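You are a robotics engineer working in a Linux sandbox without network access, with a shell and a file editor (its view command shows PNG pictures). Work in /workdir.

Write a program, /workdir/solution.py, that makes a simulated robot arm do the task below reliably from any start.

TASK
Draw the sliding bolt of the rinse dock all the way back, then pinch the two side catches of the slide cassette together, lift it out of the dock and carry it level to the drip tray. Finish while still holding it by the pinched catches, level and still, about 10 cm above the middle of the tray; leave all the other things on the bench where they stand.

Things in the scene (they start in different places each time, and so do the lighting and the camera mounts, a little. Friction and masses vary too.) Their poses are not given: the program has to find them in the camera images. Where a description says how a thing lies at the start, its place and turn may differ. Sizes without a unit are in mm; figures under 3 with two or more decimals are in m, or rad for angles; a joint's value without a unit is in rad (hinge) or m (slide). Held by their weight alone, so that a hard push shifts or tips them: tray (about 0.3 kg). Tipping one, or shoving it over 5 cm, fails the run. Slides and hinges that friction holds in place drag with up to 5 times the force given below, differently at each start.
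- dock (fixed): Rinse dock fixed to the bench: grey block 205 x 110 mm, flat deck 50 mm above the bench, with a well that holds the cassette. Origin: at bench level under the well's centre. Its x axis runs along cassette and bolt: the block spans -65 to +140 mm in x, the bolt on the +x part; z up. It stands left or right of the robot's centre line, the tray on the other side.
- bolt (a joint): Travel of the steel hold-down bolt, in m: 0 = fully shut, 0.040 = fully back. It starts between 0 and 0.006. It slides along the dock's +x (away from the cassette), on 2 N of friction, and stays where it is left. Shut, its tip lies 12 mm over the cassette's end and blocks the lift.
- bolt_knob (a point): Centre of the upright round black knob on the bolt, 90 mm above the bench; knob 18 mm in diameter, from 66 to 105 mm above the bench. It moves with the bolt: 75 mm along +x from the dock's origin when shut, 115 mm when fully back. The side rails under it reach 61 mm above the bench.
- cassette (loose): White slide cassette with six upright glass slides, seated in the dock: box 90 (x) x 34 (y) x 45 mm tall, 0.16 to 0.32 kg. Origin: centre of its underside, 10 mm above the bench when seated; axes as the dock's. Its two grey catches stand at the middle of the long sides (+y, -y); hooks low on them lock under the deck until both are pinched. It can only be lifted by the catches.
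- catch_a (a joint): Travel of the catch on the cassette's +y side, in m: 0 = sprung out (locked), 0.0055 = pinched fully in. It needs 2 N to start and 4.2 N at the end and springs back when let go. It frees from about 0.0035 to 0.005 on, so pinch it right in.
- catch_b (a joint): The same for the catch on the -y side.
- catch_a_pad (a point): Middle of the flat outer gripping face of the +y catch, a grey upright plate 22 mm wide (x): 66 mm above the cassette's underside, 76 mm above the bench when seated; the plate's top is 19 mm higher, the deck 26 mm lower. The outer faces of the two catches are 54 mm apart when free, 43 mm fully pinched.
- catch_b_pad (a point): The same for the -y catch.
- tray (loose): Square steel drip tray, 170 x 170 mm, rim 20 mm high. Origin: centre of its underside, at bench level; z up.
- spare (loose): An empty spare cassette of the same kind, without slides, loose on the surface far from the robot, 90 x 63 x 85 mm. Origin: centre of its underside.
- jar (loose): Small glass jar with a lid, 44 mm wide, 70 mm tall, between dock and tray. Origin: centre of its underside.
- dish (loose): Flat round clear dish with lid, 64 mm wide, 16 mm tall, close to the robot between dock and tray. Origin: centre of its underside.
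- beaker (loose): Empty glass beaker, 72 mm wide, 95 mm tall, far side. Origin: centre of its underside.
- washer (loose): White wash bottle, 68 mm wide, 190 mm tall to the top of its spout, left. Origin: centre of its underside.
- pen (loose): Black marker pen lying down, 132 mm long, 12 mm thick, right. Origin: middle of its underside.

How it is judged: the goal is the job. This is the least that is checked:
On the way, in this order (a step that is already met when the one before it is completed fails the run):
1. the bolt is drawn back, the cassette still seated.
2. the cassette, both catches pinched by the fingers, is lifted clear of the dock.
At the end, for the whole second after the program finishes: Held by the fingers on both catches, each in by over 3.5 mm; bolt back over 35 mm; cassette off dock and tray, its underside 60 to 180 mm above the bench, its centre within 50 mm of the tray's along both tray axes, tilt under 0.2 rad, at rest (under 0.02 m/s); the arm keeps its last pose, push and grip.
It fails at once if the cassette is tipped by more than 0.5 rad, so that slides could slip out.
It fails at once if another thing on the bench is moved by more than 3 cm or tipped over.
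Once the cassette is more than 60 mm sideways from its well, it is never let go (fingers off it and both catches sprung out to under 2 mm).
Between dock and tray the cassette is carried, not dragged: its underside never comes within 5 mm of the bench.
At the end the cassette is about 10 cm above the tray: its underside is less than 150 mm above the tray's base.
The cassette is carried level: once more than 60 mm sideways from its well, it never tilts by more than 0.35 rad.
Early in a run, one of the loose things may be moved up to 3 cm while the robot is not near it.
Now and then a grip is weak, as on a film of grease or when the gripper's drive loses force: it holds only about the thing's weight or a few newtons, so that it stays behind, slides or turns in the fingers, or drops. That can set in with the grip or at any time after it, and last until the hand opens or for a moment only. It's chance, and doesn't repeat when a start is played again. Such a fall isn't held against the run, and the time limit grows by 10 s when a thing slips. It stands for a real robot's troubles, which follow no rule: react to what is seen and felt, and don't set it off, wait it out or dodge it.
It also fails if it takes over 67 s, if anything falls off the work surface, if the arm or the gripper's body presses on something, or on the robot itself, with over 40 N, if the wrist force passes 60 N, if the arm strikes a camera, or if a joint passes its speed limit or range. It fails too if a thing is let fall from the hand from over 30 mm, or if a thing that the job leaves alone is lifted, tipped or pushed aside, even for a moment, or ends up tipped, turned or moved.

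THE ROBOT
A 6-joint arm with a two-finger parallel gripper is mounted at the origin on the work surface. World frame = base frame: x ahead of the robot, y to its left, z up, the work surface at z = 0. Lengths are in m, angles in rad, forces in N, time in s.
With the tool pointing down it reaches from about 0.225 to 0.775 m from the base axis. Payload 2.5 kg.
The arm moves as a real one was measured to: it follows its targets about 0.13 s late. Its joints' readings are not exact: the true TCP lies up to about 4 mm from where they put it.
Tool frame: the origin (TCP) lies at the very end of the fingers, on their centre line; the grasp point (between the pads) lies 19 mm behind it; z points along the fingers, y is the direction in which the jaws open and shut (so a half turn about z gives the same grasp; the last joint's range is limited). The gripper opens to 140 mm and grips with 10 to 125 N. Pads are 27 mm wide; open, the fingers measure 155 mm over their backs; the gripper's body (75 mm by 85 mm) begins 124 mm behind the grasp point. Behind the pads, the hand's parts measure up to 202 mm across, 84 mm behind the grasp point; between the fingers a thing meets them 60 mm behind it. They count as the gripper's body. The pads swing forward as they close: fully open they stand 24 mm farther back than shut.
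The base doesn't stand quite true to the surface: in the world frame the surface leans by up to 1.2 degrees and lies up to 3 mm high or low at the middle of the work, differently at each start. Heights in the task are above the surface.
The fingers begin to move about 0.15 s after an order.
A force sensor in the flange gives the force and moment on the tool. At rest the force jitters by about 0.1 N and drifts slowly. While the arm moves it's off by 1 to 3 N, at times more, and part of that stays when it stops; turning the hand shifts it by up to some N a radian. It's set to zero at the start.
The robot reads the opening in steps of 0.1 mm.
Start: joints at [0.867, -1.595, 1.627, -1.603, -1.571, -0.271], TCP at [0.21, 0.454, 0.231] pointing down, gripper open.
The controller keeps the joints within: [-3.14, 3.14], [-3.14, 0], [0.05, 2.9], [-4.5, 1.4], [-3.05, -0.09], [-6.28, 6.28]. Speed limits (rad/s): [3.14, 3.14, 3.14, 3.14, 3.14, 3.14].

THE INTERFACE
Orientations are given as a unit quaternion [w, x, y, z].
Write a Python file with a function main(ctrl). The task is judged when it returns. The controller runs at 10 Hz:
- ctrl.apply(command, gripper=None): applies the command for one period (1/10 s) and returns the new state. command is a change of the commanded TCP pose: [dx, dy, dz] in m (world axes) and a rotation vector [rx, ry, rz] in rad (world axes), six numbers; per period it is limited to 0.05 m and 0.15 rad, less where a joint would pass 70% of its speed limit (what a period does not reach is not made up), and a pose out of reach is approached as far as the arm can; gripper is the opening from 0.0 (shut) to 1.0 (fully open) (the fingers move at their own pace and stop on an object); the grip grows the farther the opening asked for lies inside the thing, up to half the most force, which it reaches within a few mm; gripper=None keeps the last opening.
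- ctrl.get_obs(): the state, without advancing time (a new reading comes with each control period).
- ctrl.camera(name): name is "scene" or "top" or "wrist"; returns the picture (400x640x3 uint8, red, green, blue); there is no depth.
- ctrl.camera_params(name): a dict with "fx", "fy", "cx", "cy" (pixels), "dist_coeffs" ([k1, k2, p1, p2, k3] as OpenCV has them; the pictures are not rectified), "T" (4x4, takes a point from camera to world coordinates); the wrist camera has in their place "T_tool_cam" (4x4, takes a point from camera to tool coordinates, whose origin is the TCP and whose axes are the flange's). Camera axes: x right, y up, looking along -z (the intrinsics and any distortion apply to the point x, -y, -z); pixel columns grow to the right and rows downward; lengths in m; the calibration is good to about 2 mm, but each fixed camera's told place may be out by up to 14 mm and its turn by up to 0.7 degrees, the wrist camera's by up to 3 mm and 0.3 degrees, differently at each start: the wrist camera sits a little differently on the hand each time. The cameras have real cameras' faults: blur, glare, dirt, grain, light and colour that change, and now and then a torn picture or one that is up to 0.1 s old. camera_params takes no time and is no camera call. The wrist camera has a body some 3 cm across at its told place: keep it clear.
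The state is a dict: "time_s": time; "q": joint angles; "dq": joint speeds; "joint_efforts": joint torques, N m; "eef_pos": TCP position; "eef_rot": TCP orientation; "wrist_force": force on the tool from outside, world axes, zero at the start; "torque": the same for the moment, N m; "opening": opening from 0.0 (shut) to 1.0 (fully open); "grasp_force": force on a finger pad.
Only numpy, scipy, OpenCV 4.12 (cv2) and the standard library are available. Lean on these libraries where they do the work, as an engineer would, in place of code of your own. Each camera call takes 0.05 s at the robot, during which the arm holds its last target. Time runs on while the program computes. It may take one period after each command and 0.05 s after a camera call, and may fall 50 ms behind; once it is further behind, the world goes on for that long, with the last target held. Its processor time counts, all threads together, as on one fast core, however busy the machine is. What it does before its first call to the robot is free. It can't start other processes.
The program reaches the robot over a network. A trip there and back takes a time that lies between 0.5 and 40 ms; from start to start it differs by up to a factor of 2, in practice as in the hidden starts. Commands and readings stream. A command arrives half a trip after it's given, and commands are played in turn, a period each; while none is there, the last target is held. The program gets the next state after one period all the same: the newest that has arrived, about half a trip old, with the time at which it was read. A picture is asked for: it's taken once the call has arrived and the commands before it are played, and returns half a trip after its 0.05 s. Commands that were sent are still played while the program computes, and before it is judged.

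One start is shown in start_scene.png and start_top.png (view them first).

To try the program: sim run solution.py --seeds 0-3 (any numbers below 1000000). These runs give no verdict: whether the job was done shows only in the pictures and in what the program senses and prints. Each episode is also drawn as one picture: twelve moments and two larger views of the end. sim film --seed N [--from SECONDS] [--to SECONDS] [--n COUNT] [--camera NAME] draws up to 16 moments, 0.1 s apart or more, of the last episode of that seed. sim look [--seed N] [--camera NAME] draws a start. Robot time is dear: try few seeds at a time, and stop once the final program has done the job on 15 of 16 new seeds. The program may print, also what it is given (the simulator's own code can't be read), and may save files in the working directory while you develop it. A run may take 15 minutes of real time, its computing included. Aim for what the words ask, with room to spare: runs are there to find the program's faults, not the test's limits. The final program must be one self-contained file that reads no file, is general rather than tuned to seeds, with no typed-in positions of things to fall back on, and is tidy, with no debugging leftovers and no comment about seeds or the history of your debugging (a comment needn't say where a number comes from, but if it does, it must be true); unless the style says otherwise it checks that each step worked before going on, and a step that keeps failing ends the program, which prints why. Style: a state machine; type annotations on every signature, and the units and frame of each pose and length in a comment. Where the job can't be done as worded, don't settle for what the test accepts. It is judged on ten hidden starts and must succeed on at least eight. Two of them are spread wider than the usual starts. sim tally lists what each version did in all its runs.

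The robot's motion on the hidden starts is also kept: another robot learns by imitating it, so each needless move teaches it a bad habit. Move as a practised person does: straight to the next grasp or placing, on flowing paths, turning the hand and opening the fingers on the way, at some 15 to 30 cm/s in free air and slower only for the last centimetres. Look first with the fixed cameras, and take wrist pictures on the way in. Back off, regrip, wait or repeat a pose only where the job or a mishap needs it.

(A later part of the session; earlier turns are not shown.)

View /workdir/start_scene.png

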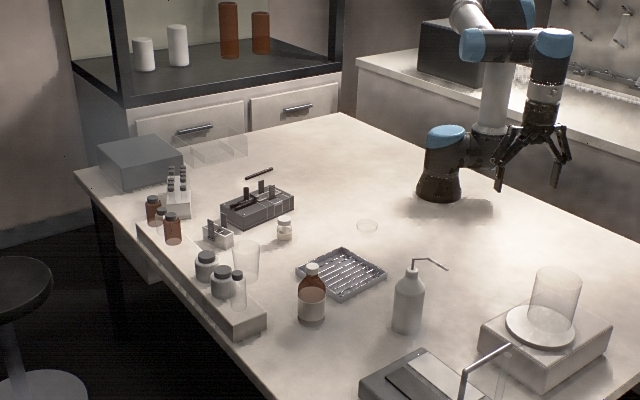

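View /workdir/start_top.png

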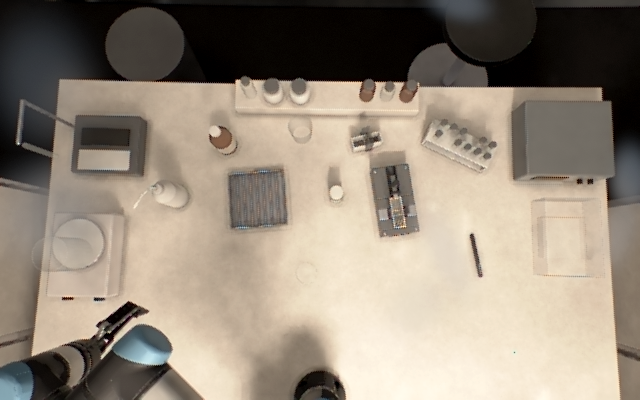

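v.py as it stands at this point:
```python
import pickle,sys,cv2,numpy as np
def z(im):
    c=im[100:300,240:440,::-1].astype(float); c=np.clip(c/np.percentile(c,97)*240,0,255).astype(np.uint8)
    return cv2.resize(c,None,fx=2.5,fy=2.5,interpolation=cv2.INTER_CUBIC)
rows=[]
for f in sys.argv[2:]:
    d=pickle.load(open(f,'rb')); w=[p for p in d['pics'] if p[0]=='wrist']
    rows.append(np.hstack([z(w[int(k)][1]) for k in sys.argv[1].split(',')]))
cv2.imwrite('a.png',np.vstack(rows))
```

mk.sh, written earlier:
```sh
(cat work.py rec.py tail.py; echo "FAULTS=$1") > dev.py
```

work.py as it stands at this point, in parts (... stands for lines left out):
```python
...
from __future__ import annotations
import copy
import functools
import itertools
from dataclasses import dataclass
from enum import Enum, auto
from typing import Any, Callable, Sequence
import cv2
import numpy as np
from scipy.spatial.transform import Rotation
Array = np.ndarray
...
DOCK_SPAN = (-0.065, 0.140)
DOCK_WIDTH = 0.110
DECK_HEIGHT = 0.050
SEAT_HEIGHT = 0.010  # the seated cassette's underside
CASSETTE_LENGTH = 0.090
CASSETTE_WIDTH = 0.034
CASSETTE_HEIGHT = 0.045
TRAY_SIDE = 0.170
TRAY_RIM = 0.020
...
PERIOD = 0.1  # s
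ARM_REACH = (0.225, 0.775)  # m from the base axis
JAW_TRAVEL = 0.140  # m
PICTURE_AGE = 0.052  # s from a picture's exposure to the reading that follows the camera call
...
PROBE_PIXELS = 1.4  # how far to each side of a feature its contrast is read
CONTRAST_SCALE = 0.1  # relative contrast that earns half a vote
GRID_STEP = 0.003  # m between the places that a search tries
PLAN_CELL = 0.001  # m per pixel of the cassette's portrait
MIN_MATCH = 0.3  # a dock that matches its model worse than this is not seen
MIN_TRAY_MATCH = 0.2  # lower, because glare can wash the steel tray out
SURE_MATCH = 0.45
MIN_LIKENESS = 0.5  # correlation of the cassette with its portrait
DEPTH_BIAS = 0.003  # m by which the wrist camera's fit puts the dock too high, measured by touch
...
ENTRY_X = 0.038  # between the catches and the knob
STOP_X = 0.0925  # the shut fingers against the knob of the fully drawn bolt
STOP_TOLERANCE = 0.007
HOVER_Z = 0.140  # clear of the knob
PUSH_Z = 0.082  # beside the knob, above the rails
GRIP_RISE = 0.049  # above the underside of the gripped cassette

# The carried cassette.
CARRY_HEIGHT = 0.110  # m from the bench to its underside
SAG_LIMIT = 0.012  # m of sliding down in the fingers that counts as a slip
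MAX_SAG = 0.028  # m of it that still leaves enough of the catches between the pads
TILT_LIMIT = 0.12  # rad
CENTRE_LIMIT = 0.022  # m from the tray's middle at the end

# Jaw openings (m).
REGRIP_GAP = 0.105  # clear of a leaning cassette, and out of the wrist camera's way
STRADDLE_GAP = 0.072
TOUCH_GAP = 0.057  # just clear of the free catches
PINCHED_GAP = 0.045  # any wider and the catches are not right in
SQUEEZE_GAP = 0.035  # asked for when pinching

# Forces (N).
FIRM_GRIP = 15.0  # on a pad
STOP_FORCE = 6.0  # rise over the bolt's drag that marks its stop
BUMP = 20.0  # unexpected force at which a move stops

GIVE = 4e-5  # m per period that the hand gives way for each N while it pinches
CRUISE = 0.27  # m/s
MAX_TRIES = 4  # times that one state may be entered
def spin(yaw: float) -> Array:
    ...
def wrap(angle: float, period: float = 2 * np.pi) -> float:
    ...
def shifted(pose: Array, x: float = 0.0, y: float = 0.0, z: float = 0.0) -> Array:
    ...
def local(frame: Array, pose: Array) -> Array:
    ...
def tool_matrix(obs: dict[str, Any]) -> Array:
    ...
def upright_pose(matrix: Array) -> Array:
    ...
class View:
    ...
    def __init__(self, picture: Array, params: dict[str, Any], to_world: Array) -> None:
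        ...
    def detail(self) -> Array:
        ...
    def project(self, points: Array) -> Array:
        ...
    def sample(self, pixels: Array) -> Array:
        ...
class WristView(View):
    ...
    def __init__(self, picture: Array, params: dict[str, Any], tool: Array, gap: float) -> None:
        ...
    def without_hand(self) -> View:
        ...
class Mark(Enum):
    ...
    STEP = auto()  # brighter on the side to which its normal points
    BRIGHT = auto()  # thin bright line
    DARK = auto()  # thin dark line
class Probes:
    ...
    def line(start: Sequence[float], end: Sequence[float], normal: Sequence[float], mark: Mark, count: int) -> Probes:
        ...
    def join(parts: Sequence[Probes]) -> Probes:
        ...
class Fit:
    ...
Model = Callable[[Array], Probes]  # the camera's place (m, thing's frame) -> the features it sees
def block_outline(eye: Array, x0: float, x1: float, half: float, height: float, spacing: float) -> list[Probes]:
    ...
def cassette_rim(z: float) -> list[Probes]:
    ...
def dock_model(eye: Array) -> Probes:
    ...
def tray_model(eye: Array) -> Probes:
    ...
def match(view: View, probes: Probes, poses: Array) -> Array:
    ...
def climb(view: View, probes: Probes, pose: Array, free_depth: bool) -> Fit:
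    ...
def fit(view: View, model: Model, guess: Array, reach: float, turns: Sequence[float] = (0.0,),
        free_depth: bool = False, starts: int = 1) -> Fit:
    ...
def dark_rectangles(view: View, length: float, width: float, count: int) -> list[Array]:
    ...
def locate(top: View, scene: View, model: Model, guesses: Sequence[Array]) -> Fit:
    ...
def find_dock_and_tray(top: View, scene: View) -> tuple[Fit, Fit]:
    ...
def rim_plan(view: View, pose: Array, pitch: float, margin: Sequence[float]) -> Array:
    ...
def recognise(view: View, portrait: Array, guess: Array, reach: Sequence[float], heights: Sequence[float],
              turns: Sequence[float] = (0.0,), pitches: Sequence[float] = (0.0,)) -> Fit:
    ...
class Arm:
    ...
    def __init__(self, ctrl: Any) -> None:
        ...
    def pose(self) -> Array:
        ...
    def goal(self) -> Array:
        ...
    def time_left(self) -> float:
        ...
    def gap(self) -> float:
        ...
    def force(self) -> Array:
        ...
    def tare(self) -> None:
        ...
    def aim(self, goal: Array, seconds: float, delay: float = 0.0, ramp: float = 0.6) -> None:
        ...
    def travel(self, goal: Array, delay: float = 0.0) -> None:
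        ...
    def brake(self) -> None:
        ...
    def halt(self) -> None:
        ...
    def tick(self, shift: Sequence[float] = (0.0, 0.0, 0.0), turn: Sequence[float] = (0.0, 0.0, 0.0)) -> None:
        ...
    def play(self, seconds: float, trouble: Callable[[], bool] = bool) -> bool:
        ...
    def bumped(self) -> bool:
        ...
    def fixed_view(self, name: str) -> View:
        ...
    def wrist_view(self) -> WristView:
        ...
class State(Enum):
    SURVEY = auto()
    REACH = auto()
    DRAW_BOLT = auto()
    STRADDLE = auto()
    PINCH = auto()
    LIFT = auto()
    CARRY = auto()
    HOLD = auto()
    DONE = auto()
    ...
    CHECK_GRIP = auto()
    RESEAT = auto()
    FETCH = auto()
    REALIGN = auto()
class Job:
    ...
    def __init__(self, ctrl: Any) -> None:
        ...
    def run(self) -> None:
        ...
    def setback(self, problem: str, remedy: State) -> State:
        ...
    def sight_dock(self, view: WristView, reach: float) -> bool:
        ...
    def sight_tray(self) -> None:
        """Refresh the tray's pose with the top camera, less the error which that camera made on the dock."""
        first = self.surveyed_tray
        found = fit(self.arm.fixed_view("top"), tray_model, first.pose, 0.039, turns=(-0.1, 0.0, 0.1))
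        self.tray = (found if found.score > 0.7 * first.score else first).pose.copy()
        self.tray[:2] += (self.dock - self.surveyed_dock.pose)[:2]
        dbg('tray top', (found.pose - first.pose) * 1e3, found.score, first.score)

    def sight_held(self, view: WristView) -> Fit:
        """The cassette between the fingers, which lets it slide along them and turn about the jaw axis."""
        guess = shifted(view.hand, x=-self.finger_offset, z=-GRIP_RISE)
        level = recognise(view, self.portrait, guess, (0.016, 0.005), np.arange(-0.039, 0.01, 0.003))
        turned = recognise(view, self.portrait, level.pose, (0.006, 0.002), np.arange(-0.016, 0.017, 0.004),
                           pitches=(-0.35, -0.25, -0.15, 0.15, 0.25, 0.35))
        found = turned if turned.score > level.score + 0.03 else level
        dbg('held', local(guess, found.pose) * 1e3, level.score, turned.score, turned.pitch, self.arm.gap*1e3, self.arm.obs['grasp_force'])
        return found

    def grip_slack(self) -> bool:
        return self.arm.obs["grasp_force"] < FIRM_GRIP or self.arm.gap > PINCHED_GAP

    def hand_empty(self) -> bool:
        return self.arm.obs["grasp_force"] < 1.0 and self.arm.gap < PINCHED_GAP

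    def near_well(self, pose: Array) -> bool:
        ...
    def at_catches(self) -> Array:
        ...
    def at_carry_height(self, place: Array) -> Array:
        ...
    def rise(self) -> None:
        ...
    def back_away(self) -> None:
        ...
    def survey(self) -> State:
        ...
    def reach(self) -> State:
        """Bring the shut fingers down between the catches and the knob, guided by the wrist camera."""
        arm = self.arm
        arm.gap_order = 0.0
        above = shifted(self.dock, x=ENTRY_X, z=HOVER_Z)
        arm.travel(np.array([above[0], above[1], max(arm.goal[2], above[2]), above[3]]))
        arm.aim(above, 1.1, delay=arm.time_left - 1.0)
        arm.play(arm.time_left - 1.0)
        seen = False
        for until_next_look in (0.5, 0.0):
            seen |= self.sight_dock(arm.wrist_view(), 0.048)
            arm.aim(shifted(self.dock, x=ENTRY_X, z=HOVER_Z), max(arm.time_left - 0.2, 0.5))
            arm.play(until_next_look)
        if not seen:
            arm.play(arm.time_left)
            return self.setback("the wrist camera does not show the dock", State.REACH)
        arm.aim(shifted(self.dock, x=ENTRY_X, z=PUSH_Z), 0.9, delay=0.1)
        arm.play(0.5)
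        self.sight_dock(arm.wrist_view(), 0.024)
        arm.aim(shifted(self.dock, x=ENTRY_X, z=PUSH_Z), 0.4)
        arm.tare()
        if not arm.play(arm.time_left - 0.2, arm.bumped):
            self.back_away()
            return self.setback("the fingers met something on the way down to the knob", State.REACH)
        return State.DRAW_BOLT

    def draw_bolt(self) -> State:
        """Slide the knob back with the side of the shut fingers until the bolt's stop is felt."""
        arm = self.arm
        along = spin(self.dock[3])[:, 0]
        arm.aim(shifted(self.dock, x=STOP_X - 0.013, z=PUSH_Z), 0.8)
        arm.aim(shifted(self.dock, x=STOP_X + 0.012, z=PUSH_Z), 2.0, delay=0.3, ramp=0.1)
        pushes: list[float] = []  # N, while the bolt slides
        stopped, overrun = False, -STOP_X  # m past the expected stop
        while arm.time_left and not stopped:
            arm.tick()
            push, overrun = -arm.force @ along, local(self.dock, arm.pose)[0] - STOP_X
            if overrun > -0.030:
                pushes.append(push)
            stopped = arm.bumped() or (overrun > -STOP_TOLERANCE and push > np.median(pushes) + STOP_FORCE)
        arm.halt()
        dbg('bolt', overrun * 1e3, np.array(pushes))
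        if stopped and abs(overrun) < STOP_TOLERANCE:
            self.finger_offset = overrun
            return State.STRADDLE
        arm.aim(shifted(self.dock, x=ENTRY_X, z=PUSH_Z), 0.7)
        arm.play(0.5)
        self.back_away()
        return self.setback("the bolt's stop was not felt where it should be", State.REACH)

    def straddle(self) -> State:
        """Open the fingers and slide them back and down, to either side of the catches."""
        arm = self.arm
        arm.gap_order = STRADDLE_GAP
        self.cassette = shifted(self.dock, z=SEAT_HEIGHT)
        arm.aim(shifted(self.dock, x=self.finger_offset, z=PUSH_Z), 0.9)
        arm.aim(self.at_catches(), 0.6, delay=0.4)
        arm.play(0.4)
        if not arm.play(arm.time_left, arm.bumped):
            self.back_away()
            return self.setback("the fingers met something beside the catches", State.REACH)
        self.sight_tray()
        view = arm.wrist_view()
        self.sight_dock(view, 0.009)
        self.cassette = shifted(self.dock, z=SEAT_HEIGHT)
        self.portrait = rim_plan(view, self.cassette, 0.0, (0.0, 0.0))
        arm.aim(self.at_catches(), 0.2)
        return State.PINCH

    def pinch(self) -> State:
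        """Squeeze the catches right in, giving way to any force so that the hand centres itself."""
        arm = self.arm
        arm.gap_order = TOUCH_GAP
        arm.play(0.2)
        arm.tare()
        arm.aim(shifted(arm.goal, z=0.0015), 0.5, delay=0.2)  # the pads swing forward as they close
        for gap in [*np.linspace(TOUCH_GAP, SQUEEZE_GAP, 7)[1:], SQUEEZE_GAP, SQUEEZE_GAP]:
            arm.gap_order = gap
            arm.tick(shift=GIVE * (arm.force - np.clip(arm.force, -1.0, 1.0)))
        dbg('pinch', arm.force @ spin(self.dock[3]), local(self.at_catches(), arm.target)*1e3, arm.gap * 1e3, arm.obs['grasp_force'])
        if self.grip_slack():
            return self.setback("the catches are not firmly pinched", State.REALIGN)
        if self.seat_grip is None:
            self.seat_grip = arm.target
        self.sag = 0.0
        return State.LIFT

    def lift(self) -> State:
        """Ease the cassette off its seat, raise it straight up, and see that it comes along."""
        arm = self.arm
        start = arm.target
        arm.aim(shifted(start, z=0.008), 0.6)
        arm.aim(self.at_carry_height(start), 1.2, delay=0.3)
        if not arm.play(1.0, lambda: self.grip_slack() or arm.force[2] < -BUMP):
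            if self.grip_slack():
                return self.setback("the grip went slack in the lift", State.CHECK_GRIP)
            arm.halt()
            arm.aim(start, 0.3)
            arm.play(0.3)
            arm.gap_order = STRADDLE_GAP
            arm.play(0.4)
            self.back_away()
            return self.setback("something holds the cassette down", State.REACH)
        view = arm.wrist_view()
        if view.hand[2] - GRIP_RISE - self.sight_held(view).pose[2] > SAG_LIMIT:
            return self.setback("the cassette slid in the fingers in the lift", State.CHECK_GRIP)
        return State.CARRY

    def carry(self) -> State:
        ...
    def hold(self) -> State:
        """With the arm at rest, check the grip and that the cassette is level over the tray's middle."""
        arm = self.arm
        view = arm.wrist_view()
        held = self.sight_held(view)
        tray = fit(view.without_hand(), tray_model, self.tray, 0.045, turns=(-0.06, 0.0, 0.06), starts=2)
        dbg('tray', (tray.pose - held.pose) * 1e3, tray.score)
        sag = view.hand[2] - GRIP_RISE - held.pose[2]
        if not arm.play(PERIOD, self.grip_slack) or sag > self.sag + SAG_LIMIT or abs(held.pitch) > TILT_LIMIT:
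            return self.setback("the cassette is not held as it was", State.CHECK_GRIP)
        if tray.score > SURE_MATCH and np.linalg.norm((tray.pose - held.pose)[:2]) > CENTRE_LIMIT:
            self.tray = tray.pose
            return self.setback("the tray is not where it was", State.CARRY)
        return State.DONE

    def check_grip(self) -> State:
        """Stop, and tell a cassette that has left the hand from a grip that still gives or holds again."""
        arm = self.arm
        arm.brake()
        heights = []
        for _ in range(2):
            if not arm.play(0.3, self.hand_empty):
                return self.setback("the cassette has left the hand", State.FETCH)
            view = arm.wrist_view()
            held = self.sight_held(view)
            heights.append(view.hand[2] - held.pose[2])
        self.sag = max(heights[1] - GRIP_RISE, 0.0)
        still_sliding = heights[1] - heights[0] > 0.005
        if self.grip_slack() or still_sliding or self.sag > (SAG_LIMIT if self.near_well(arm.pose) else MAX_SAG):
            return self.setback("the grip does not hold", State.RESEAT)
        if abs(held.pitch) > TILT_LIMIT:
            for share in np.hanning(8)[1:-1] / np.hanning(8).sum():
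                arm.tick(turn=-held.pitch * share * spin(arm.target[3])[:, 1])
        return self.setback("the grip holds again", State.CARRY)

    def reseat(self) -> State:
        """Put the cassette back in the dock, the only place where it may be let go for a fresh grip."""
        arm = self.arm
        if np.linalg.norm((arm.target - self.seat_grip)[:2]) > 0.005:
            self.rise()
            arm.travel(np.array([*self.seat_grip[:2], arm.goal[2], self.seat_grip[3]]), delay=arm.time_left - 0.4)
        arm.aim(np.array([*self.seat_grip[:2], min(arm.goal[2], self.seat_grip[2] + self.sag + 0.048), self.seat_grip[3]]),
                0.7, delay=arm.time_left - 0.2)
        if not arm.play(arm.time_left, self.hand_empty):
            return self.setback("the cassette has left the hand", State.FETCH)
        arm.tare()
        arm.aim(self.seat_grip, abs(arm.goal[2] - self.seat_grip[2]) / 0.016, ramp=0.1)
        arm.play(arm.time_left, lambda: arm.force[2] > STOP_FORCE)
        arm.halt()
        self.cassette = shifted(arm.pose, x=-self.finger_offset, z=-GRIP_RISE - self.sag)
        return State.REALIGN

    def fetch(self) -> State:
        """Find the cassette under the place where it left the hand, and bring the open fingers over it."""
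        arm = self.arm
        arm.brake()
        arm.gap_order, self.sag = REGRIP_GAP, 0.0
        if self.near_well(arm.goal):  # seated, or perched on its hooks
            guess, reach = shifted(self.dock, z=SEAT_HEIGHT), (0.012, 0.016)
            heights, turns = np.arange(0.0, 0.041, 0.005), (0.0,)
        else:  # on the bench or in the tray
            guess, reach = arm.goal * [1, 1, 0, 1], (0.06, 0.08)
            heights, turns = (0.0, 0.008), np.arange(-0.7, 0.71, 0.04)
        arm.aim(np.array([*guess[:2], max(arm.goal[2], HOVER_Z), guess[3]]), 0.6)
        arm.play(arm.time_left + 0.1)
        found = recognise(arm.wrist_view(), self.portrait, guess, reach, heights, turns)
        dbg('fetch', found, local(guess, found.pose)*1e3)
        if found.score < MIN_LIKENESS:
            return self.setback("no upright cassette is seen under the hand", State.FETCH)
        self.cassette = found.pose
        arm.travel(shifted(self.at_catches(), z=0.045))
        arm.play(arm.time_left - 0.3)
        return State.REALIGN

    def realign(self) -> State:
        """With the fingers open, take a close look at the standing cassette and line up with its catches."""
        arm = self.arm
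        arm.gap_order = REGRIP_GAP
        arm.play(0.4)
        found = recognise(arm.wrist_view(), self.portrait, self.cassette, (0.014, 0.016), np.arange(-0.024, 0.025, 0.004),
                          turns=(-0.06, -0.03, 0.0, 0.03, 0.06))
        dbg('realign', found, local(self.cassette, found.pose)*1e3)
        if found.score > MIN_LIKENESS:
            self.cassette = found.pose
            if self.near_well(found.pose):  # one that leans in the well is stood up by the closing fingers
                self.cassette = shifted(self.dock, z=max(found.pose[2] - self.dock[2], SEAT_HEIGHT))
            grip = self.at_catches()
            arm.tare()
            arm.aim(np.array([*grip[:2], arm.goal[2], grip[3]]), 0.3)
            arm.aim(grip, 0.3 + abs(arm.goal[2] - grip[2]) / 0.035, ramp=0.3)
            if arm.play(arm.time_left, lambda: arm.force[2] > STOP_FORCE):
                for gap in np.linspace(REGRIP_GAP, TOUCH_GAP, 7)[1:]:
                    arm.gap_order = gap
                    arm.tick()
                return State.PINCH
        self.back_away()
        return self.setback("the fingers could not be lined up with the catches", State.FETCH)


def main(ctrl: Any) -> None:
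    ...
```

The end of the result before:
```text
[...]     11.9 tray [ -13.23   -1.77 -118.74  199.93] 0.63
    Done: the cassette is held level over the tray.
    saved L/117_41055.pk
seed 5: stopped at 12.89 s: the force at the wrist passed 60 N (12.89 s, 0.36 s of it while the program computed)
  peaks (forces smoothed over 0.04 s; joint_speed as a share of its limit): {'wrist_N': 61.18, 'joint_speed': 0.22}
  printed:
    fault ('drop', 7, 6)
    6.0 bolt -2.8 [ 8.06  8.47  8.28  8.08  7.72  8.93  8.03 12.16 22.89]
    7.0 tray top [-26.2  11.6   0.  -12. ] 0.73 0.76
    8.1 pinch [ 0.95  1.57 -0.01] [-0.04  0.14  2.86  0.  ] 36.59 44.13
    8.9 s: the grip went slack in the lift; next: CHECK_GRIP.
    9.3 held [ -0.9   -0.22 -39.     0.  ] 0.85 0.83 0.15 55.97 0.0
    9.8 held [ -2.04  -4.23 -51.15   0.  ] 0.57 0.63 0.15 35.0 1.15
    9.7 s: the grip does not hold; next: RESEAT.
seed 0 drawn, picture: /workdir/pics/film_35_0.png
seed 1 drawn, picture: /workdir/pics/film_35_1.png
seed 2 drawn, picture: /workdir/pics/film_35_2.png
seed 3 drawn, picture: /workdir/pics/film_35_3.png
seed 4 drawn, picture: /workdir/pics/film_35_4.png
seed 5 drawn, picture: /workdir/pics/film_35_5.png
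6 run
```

```bash
cd /workdir; python3 - <<'E'
import pickle,glob,numpy as np
np.set_printoptions(precision=1,suppress=True,linewidth=200)
for f,a,b in (('L/114_39919.pk',9,10.7),('L/113_40740.pk',10.4,12.3)):
  d=pickle.load(open(f,'rb'));print(f)
  for c,g,o in d['log']:
    if a<o['time_s']<b: print(round(o['time_s'],2),c[:3]*1e3,o['eef_pos']*1e3,o['wrist_force'],round(o['opening']*140,1),round(o['grasp_force'],1))
E
python3 v.py 4,5,6,7,8 L/113*; sim film --seed 5 --from 9 --to 12.9 --n 8 --camera wrist
```

View /workdir/a.png

View /workdir/pics/film_35_5.png

```text
L/114_39919.pk
9.03 [0. 0. 0.] [ 473.7 -232.2   67.5] [ 0.1 -0.7 -1.6] 56.0 0.0
9.12 [0. 0. 0.] [ 473.7 -232.2   67.4] [ 0.1 -0.8 -1.5] 56.0 0.0
9.31 [0. 0. 0.] [ 473.7 -232.2   67.5] [-0.1 -0.6 -1.5] 56.0 0.0
9.41 [0. 0. 0.] [ 473.7 -232.1   67.4] [-0.3 -0.9  2.2] 52.0 2.5
9.51 [0. 0. 0.] [ 474.4 -232.7   68.7] [-1.7  0.5 16. ] 36.5 37.4
9.61 [0. 0. 0.] [ 474.4 -232.7   68.7] [-1.6 -0.1 16.3] 36.5 37.9
9.71 [0. 0. 0.] [ 474.4 -232.8   68.7] [-1.4 -0.2 16.3] 36.5 37.9
9.81 [0. 0. 0.] [ 474.4 -232.7   68.7] [-1.5 -0.2 16.2] 36.5 37.9
9.91 [0. 0. 0.] [ 474.4 -232.7   68.7] [-1.4 -0.1 16.5] 36.5 37.9
10.01 [ 0.   0.  -1.1] [ 474.4 -232.8   68.7] [-1.9  0.3 18.4] 36.5 38.2
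10.11 [ 0.   0.  -1.8] [ 474.6 -232.9   68.5] [-5.5  3.7 31.8] 36.5 40.2
10.21 [ 0.9 -0.7  3.9] [ 474.8 -233.    68.3] [-10.9   7.5  46.6] 36.5 42.3
10.31 [0. 0. 0.] [ 474.7 -232.7   68.5] [ 0.5 -1.1 -3.8] 40.6 13.9
10.41 [0. 0. 0.] [ 474.5 -232.8   68.2] [-0.2 -1.3 -1.5] 65.1 0.0
10.51 [0. 0. 0.] [ 474.6 -232.9   68.5] [-0.7 -1.3 -0.8] 90.1 0.0
L/113_40740.pk
10.51 [-0.7 -2.7 -0.4] [589.6 214.6 130.2] [-1.6 -1.3 -0. ] 105.0 0.0
10.61 [-1.9 -7.7 -2. ] [589.2 212.9 129.9] [-1.3 -1.  -0.4] 105.0 0.0
10.71 [-0.7 -2.7 -3.2] [588.  207.9 128.5] [-0.3  0.1  0.1] 105.0 0.0
10.81 [ 0.   0.  -3.4] [587.  203.7 126.1] [-1.4 -1.3  0.3] 105.0 0.0
10.91 [ 0.   0.  -3.4] [586.6 202.1 122.9] [-1.3 -1.8  0.5] 105.0 0.0
11.01 [ 0.   0.  -3.4] [586.5 201.8 119.7] [-1.3 -1.9  0.8] 105.0 0.0
11.11 [ 0.   0.  -3.4] [586.4 201.7 116.2] [-2.2 -0.6  1.3] 105.0 0.0
11.21 [ 0.   0.  -3.4] [586.4 201.7 112.9] [-1.6 -1.5  1.2] 105.0 0.0
11.31 [ 0.   0.  -3.4] [586.4 201.6 109.5] [-2.  -1.6  1. ] 105.0 0.0
11.41 [ 0.   0.  -3.4] [586.4 201.7 106.1] [-1.7 -1.4  1.2] 105.0 0.0
11.51 [ 0.   0.  -3.4] [586.9 202.1 103.3] [-0.9  0.7  7.9] 105.0 3.7
11.61 [0.5 0.4 7.3] [587.  202.2 100.8] [-1.9 -1.1 -0.1] 105.0 0.0
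11.71 [0.  0.  7.6] [586.5 201.9 102.4] [-1.3 -1.3 -0.3] 105.0 0.0
11.81 [ 0.   0.  13.1] [586.8 202.  109. ] [-1.1 -1.4 -0.2] 105.0 0.0
11.91 [ 0.   0.  15.4] [586.8 202.1 119.5] [-1.3 -1.2 -0.4] 105.0 0.0
12.01 [ 0.   0.  13.1] [587.  202.1 133.2] [-1.8 -1.6  0.2] 105.0 0.0
12.11 [0.  0.  7.6] [587.1 202.1 146.8] [-1.9 -0.6 -0.7] 105.0 0.0
12.21 [0.  0.  1.6] [587.2 202.1 156.8] [-0.8 -2.3 -0. ] 105.0 0.0
picture: /workdir/pics/part_3_5.png
```

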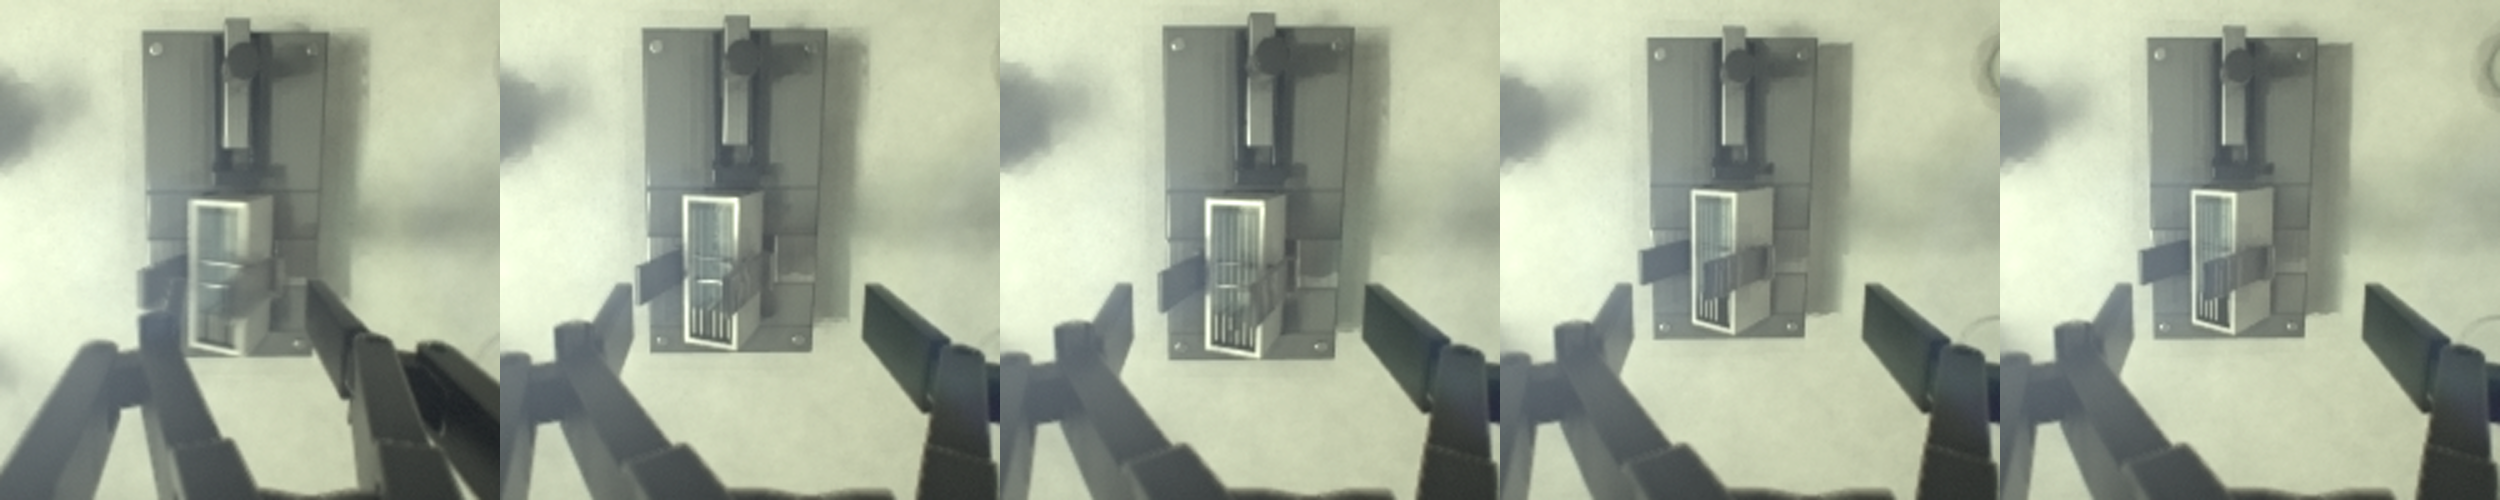

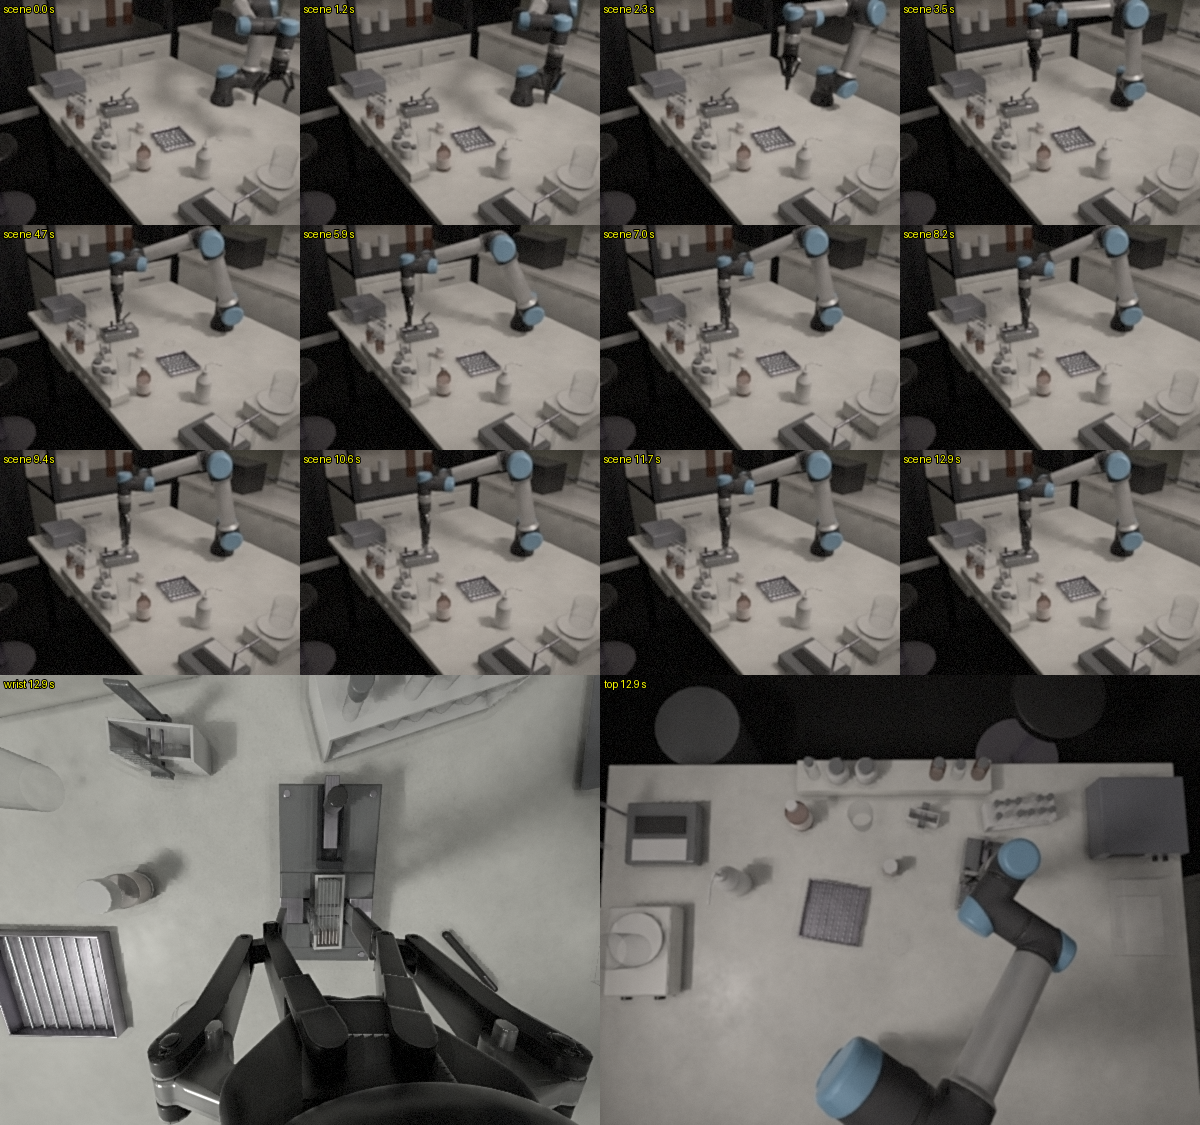

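```bash
cd /workdir; python3 - <<'E'
s=open('work.py').read()
def sub(a,b,new):
    global s
    i=s.index(a); j=s.index(b,i); s=s[:i]+new+s[j:]
sub("    def sight_held","    def grip_slack",'''    def sight_held(self, view: WristView, pitches: Sequence[float] = ()) -> tuple[float, float]:
        """How far the held cassette has slid down (m), and its pitch (rad): zero, or one of `pitches`."""
        guess = shifted(view.hand, x=-self.finger_offset, z=-GRIP_RISE)
        level, turned = (recognise(view, self.portrait, guess, (0.016, 0.004), np.arange(-0.040, 0.009, 0.004), pitches=tilts)
                         for tilts in ((0.0,), pitches))
        found = turned if turned.score > level.score + 0.07 else level
        dbg('held', local(guess, found.pose) * 1e3, level.score, turned.score, turned.pitch, self.arm.gap*1e3, self.arm.obs['grasp_force'])
        return guess[2] - found.pose[2], found.pitch

''')
s=s.replace('''self.arm.obs["grasp_force"] < 1.0 and self.arm.gap < PINCHED_GAP''','''self.arm.obs["grasp_force"] < 0.5 * FIRM_GRIP and self.arm.gap < EMPTY_GAP''')
s=s.replace("SQUEEZE_GAP = 0.035","EMPTY_GAP = 0.040  # narrower than the catches can be without a firm grip\nSQUEEZE_GAP = 0.035")
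s=s.replace('''        view = arm.wrist_view()
        if view.hand[2] - GRIP_RISE - self.sight_held(view).pose[2] > SAG_LIMIT:
''','''        sag, _ = self.sight_held(arm.wrist_view())
        if sag > SAG_LIMIT:
''')
s=s.replace("        held = self.sight_held(view)\n        tray","        sag, pitch = self.sight_held(view, PITCHES)\n        tray")
s=s.replace("(tray.pose - held.pose)","(tray.pose - view.hand)").replace("        sag = view.hand[2] - GRIP_RISE - held.pose[2]\n","").replace("abs(held.pitch) > TILT_LIMIT:\n            return","pitch:\n            return")
sub("        heights = []\n","        return self.setback(\"the grip holds again",'''        sags = []
        for _ in range(2):
            if not arm.play(0.3, self.hand_empty):
                return self.setback("the cassette has left the hand", State.FETCH)
            sag, pitch = self.sight_held(arm.wrist_view(), PITCHES)
            sags.append(sag)
        self.sag = max(sag, 0.0)
        still_sliding = sags[1] - sags[0] > 0.5 * SAG_LIMIT
        if self.grip_slack() or still_sliding or sag > (SAG_LIMIT if self.near_well(arm.pose) else MAX_SAG):
            return self.setback("the grip does not hold", State.RESEAT)
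        if pitch:  # tip the hand so that the cassette is level again
            for share in np.hanning(8)[1:-1] / np.hanning(8).sum():
                arm.tick(turn=-pitch * share * spin(arm.target[3])[:, 1])
''')
s=s.replace("TILT_LIMIT = 0.12  # rad","PITCHES = (-0.33, -0.24, -0.16, 0.16, 0.24, 0.33)  # rad of turning in the fingers to look out for")
s=s.replace("SAG_LIMIT = 0.012 ","SAG_LIMIT = 0.014 ").replace("MAX_SAG = 0.028","MAX_SAG = 0.030")
sub("        if np.linalg.norm((arm.target - self.seat_grip)","        self.cassette = shifted(arm.pose, x=-self",'''        above = shifted(self.seat_grip, z=self.sag + DECK_HEIGHT)
        if np.linalg.norm((arm.target - above)[:2]) > 0.005:
            self.rise()
            arm.travel(np.array([*above[:2], arm.goal[2], above[3]]), delay=arm.time_left - 0.4)
        if arm.goal[2] > above[2]:
            arm.aim(above, 0.7, delay=arm.time_left - 0.2)
        arm.aim(self.seat_grip, abs(arm.goal[2] - self.seat_grip[2]) / 0.016, delay=arm.time_left, ramp=0.1)
        while arm.time_left and not (self.near_well(arm.pose) and arm.force[2] > STOP_FORCE):
            if self.hand_empty():
                return self.setback("the cassette has left the hand", State.FETCH)
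            arm.tick()
        arm.halt()
''')
sub("        arm.gap_order = TOUCH_GAP\n        arm.play(0.2)","        dbg('pinch'",'''        approach = np.arange(min(arm.gap_order, REGRIP_GAP) - 0.008, STRADDLE_GAP, -0.008)  # only from wide open
        squeeze = [TOUCH_GAP, *np.linspace(TOUCH_GAP, SQUEEZE_GAP, 7), SQUEEZE_GAP, SQUEEZE_GAP]
        arm.aim(shifted(arm.goal, z=0.0015), 0.5, delay=(len(approach) + 4) * PERIOD)  # the pads swing forward
        arm.tare()
        for gap in [*approach, *squeeze]:
            arm.gap_order = gap
            arm.tick(shift=GIVE * (arm.force - np.clip(arm.force, -2.0, 2.0)))
            if np.linalg.norm(arm.force) > 1.5 * BUMP:
                arm.gap_order = REGRIP_GAP
                self.back_away()
                return self.setback("the closing fingers jammed", State.FETCH)
''')
s=s.replace("min(arm.gap_order, REGRIP_GAP)","arm.gap_order")
sub("            self.cassette = found.pose\n            if self.near_well","        self.back_away()",'''            self.cassette = found.pose
            grip = self.at_catches()
            arm.tare()
            arm.aim(np.array([*grip[:2], arm.goal[2], grip[3]]), 0.3)
            arm.aim(grip, 0.3 + abs(arm.goal[2] - grip[2]) / 0.035, ramp=0.3)
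            if arm.play(arm.time_left, lambda: arm.force[2] > STOP_FORCE):
                if self.near_well(found.pose):  # one that leans in the well is stood up as the fingers close
                    self.cassette = shifted(self.dock, z=found.pose[2] - self.dock[2])
                    arm.aim(self.at_catches(), 0.7)
                return State.PINCH
''')
s=s.replace("        arm.gap_order = REGRIP_GAP\n        arm.play(0.4)\n        found","        arm.gap_order = REGRIP_GAP\n        arm.play(0.4)\n        found")
open('work.py','w').write(s)
E
sh mk.sh "{40740:('drop',9,5),39919:('weak',-5,999),41055:('pitch',999,1,.27),40790:('drop',7,6)}"; sim run dev.py --seeds 2-5 | grep -v ' dock \|survey'
```

```text
seed 2: ran (26.79 s, 0.67 s of it while the program computed)
  peaks (forces smoothed over 0.04 s; joint_speed as a share of its limit): {'wrist_N': 45.98, 'joint_speed': 0.16}
  printed:
    fault ('drop', 9, 5)
    5.3 bolt 1.9 [ 5.91  1.97  3.11  3.32  2.95  2.97  2.62  2.59  3.11  3.33  3.03 12.1 ]
    6.3 tray top [ 15.8  11.2   0.  -20. ] 0.74 0.78
    7.4 pinch [ 0.14  1.2  -0.29] [-0.09 -0.03  2.72  0.  ] 36.59 43.51
    8.4 s: the grip went slack in the lift; next: CHECK_GRIP.
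    8.8 held [  2.18   0.03 -24.     0.  ] 0.29 0.28 0.16 55.97 0.0
    8.9 s: the cassette has left the hand; next: FETCH.
    9.7 fetch Fit(pose=array([ 0.59,  0.22,  0.04, -0.32]), score=0.6332332491874695, pitch=0.0) [-1.1  13.53 25.    0.  ]
    10.6 realign Fit(pose=array([ 0.59,  0.22,  0.04, -0.32]), score=0.622256338596344, pitch=0.0) [0. 0. 0. 0.]
    13.4 s: the closing fingers jammed; next: FETCH.
    14.2 fetch Fit(pose=array([ 0.59,  0.21,  0.03, -0.32]), score=0.6233714818954468, pitch=0.0) [-0.56 12.9  15.    0.  ]
    15.2 realign Fit(pose=array([ 0.59,  0.21,  0.03, -0.32]), score=0.6133025288581848, pitch=0.0) [ 0.17 -0.46  8.    0.  ]
    17.9 s: the closing fingers jammed; next: FETCH.
    18.6 fetch Fit(pose=array([ 0.59,  0.22,  0.03, -0.32]), score=0.614165186882019, pitch=0.0) [-0.54 13.91 15.    0.  ]
    19.6 realign Fit(pose=array([ 0.59,  0.22,  0.03, -0.32]), score=0.6007713079452515, pitch=0.0) [ 0.17 -0.46  8.    0.  ]
    22.3 s: the closing fingers jammed; next: FETCH.
    23.0 fetch Fit(pose=array([ 0.59,  0.21,  0.04, -0.32]), score=0.6000490784645081, pitch=0.0) [ 0.77 13.52 25.    0.  ]
    23.9 realign Fit(pose=array([ 0.59,  0.22,  0.04, -0.32]), score=0.5987523794174194, pitch=0.0) [-1.  0.  0.  0.]
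    Giving up after 4 tries at PINCH: the closing fingers jammed.
    saved L/121_40740.pk
seed 3: ran (16.52 s, 0.45 s of it while the program computed)
  peaks (forces smoothed over 0.04 s; joint_speed as a share of its limit): {'wrist_N': 23.58, 'joint_speed': 0.24}
  printed:
    fault ('weak', -5, 999)
    5.8 bolt -2.24 [ 4.47  1.71  2.88  3.04  3.01  3.2   2.78  5.51 15.06]
    6.8 tray top [21.8 -8.2  0.   0. ] 0.61 0.54
    7.9 pinch [ 0.6  -0.89 -0.22] [-0.01  0.    2.64  0.  ] 36.59 42.88
    8.1 s: the grip went slack in the lift; next: CHECK_GRIP.
    8.6 held [-0.47 -0.65 -8.    0.  ] 0.81 0.79 0.16 47.54 3.28
    9.0 held [-0.47 -0.65 -8.    0.  ] 0.82 0.8 0.16 47.54 3.36
    8.9 s: the grip does not hold; next: RESEAT.
    9.7 realign Fit(pose=array([ 0.48, -0.23,  0.01,  0.07]), score=0.8501536250114441, pitch=0.0) [ 0.19 -0.68  4.    0.  ]
    11.5 pinch [-0.57 -0.93 -1.22] [-0.01  0.    2.57  0.  ] 36.59 42.63
    12.6 held [-0.23 -0.33 -4.    0.  ] 0.63 -1.0 0.0 36.59 42.41
    15.1 held [ 1. -1. -0.  0.] 0.64 0.63 -0.16 36.59 42.39
    15.1 tray [  -0.97    4.47 -158.68 -222.43] 0.72
    Done: the cassette is held level over the tray.
    saved L/119_39919.pk
seed 4: ran (13.3 s, 0.46 s of it while the program computed)
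  peaks (forces smoothed over 0.04 s; joint_speed as a share of its limit): {'wrist_N': 24.42, 'joint_speed': 0.22}
  printed:
    fault ('pitch', 999, 1, 0.27)
    4.9 bolt 1.1 [ 6.16  5.75  4.9   5.46  5.46  5.23  5.55  5.49  5.78  5.28  7.97 17.03]
    6.0 tray top [18. -9.  0.  4.] 0.75 0.75
    7.0 pinch [ 0.1  -0.77  0.43] [-0.02 -0.01  2.47  0.  ] 36.71 44.93
    8.1 held [ 1.29 -0.67  4.    0.  ] 0.63 -1.0 0.0 36.59 44.72
    11.9 held [ 5.2  -1.25  8.    0.  ] 0.32 0.38 -0.24 36.59 44.7
    11.9 tray [  -8.64   -5.64 -158.72  191.95] 0.63
    Done: the cassette is held level over the tray.
    saved L/118_41055.pk
seed 5: ran (19.43 s, 0.57 s of it while the program computed)
  peaks (forces smoothed over 0.04 s; joint_speed as a share of its limit): {'wrist_N': 27.96, 'joint_speed': 0.22}
  printed:
    fault ('drop', 7, 6)
    6.1 bolt -2.56 [ 9.66  9.69  9.53  8.66  9.01  9.98  9.95  9.69 21.52]
    7.2 tray top [-26.2  11.6   0.   -8. ] 0.73 0.76
    8.3 pinch [0.67 3.   1.05] [-0.05  0.22  2.66  0.  ] 36.59 44.31
    9.1 s: the grip went slack in the lift; next: CHECK_GRIP.
    9.5 held [ -1.02  -0.97 -36.     0.  ] 0.82 0.78 0.16 55.97 0.0
    9.8 s: the cassette has left the hand; next: FETCH.
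    10.6 fetch Fit(pose=array([ 0.57, -0.24,  0.01, -0.17]), score=0.7033724188804626, pitch=0.0) [-0.7 -3.4 10.   0. ]
    11.5 realign Fit(pose=array([ 0.57, -0.24,  0.02, -0.17]), score=0.7780004739761353, pitch=0.0) [1.02 0.28 4.   0.  ]
    14.4 pinch [ 0.59  1.71 -2.71] [ 0.05 -0.26  1.84  0.  ] 36.59 42.21
    15.5 held [-0.23 -1.33 -4.    0.  ] 0.69 -1.0 0.0 36.59 42.26
    18.0 held [-0.23 -1.33 -4.    0.  ] 0.65 0.62 0.16 36.59 42.24
    18.0 tray [  -0.66    5.49 -158.74  -10.93] 0.7
    Done: the cassette is held level over the tray.
    saved L/120_40790.pk
seed 2 drawn, picture: /workdir/pics/film_39_2.png
seed 3 drawn, picture: /workdir/pics/film_39_3.png
seed 4 drawn, picture: /workdir/pics/film_39_4.png
seed 5 drawn, picture: /workdir/pics/film_39_5.png
4 run
```

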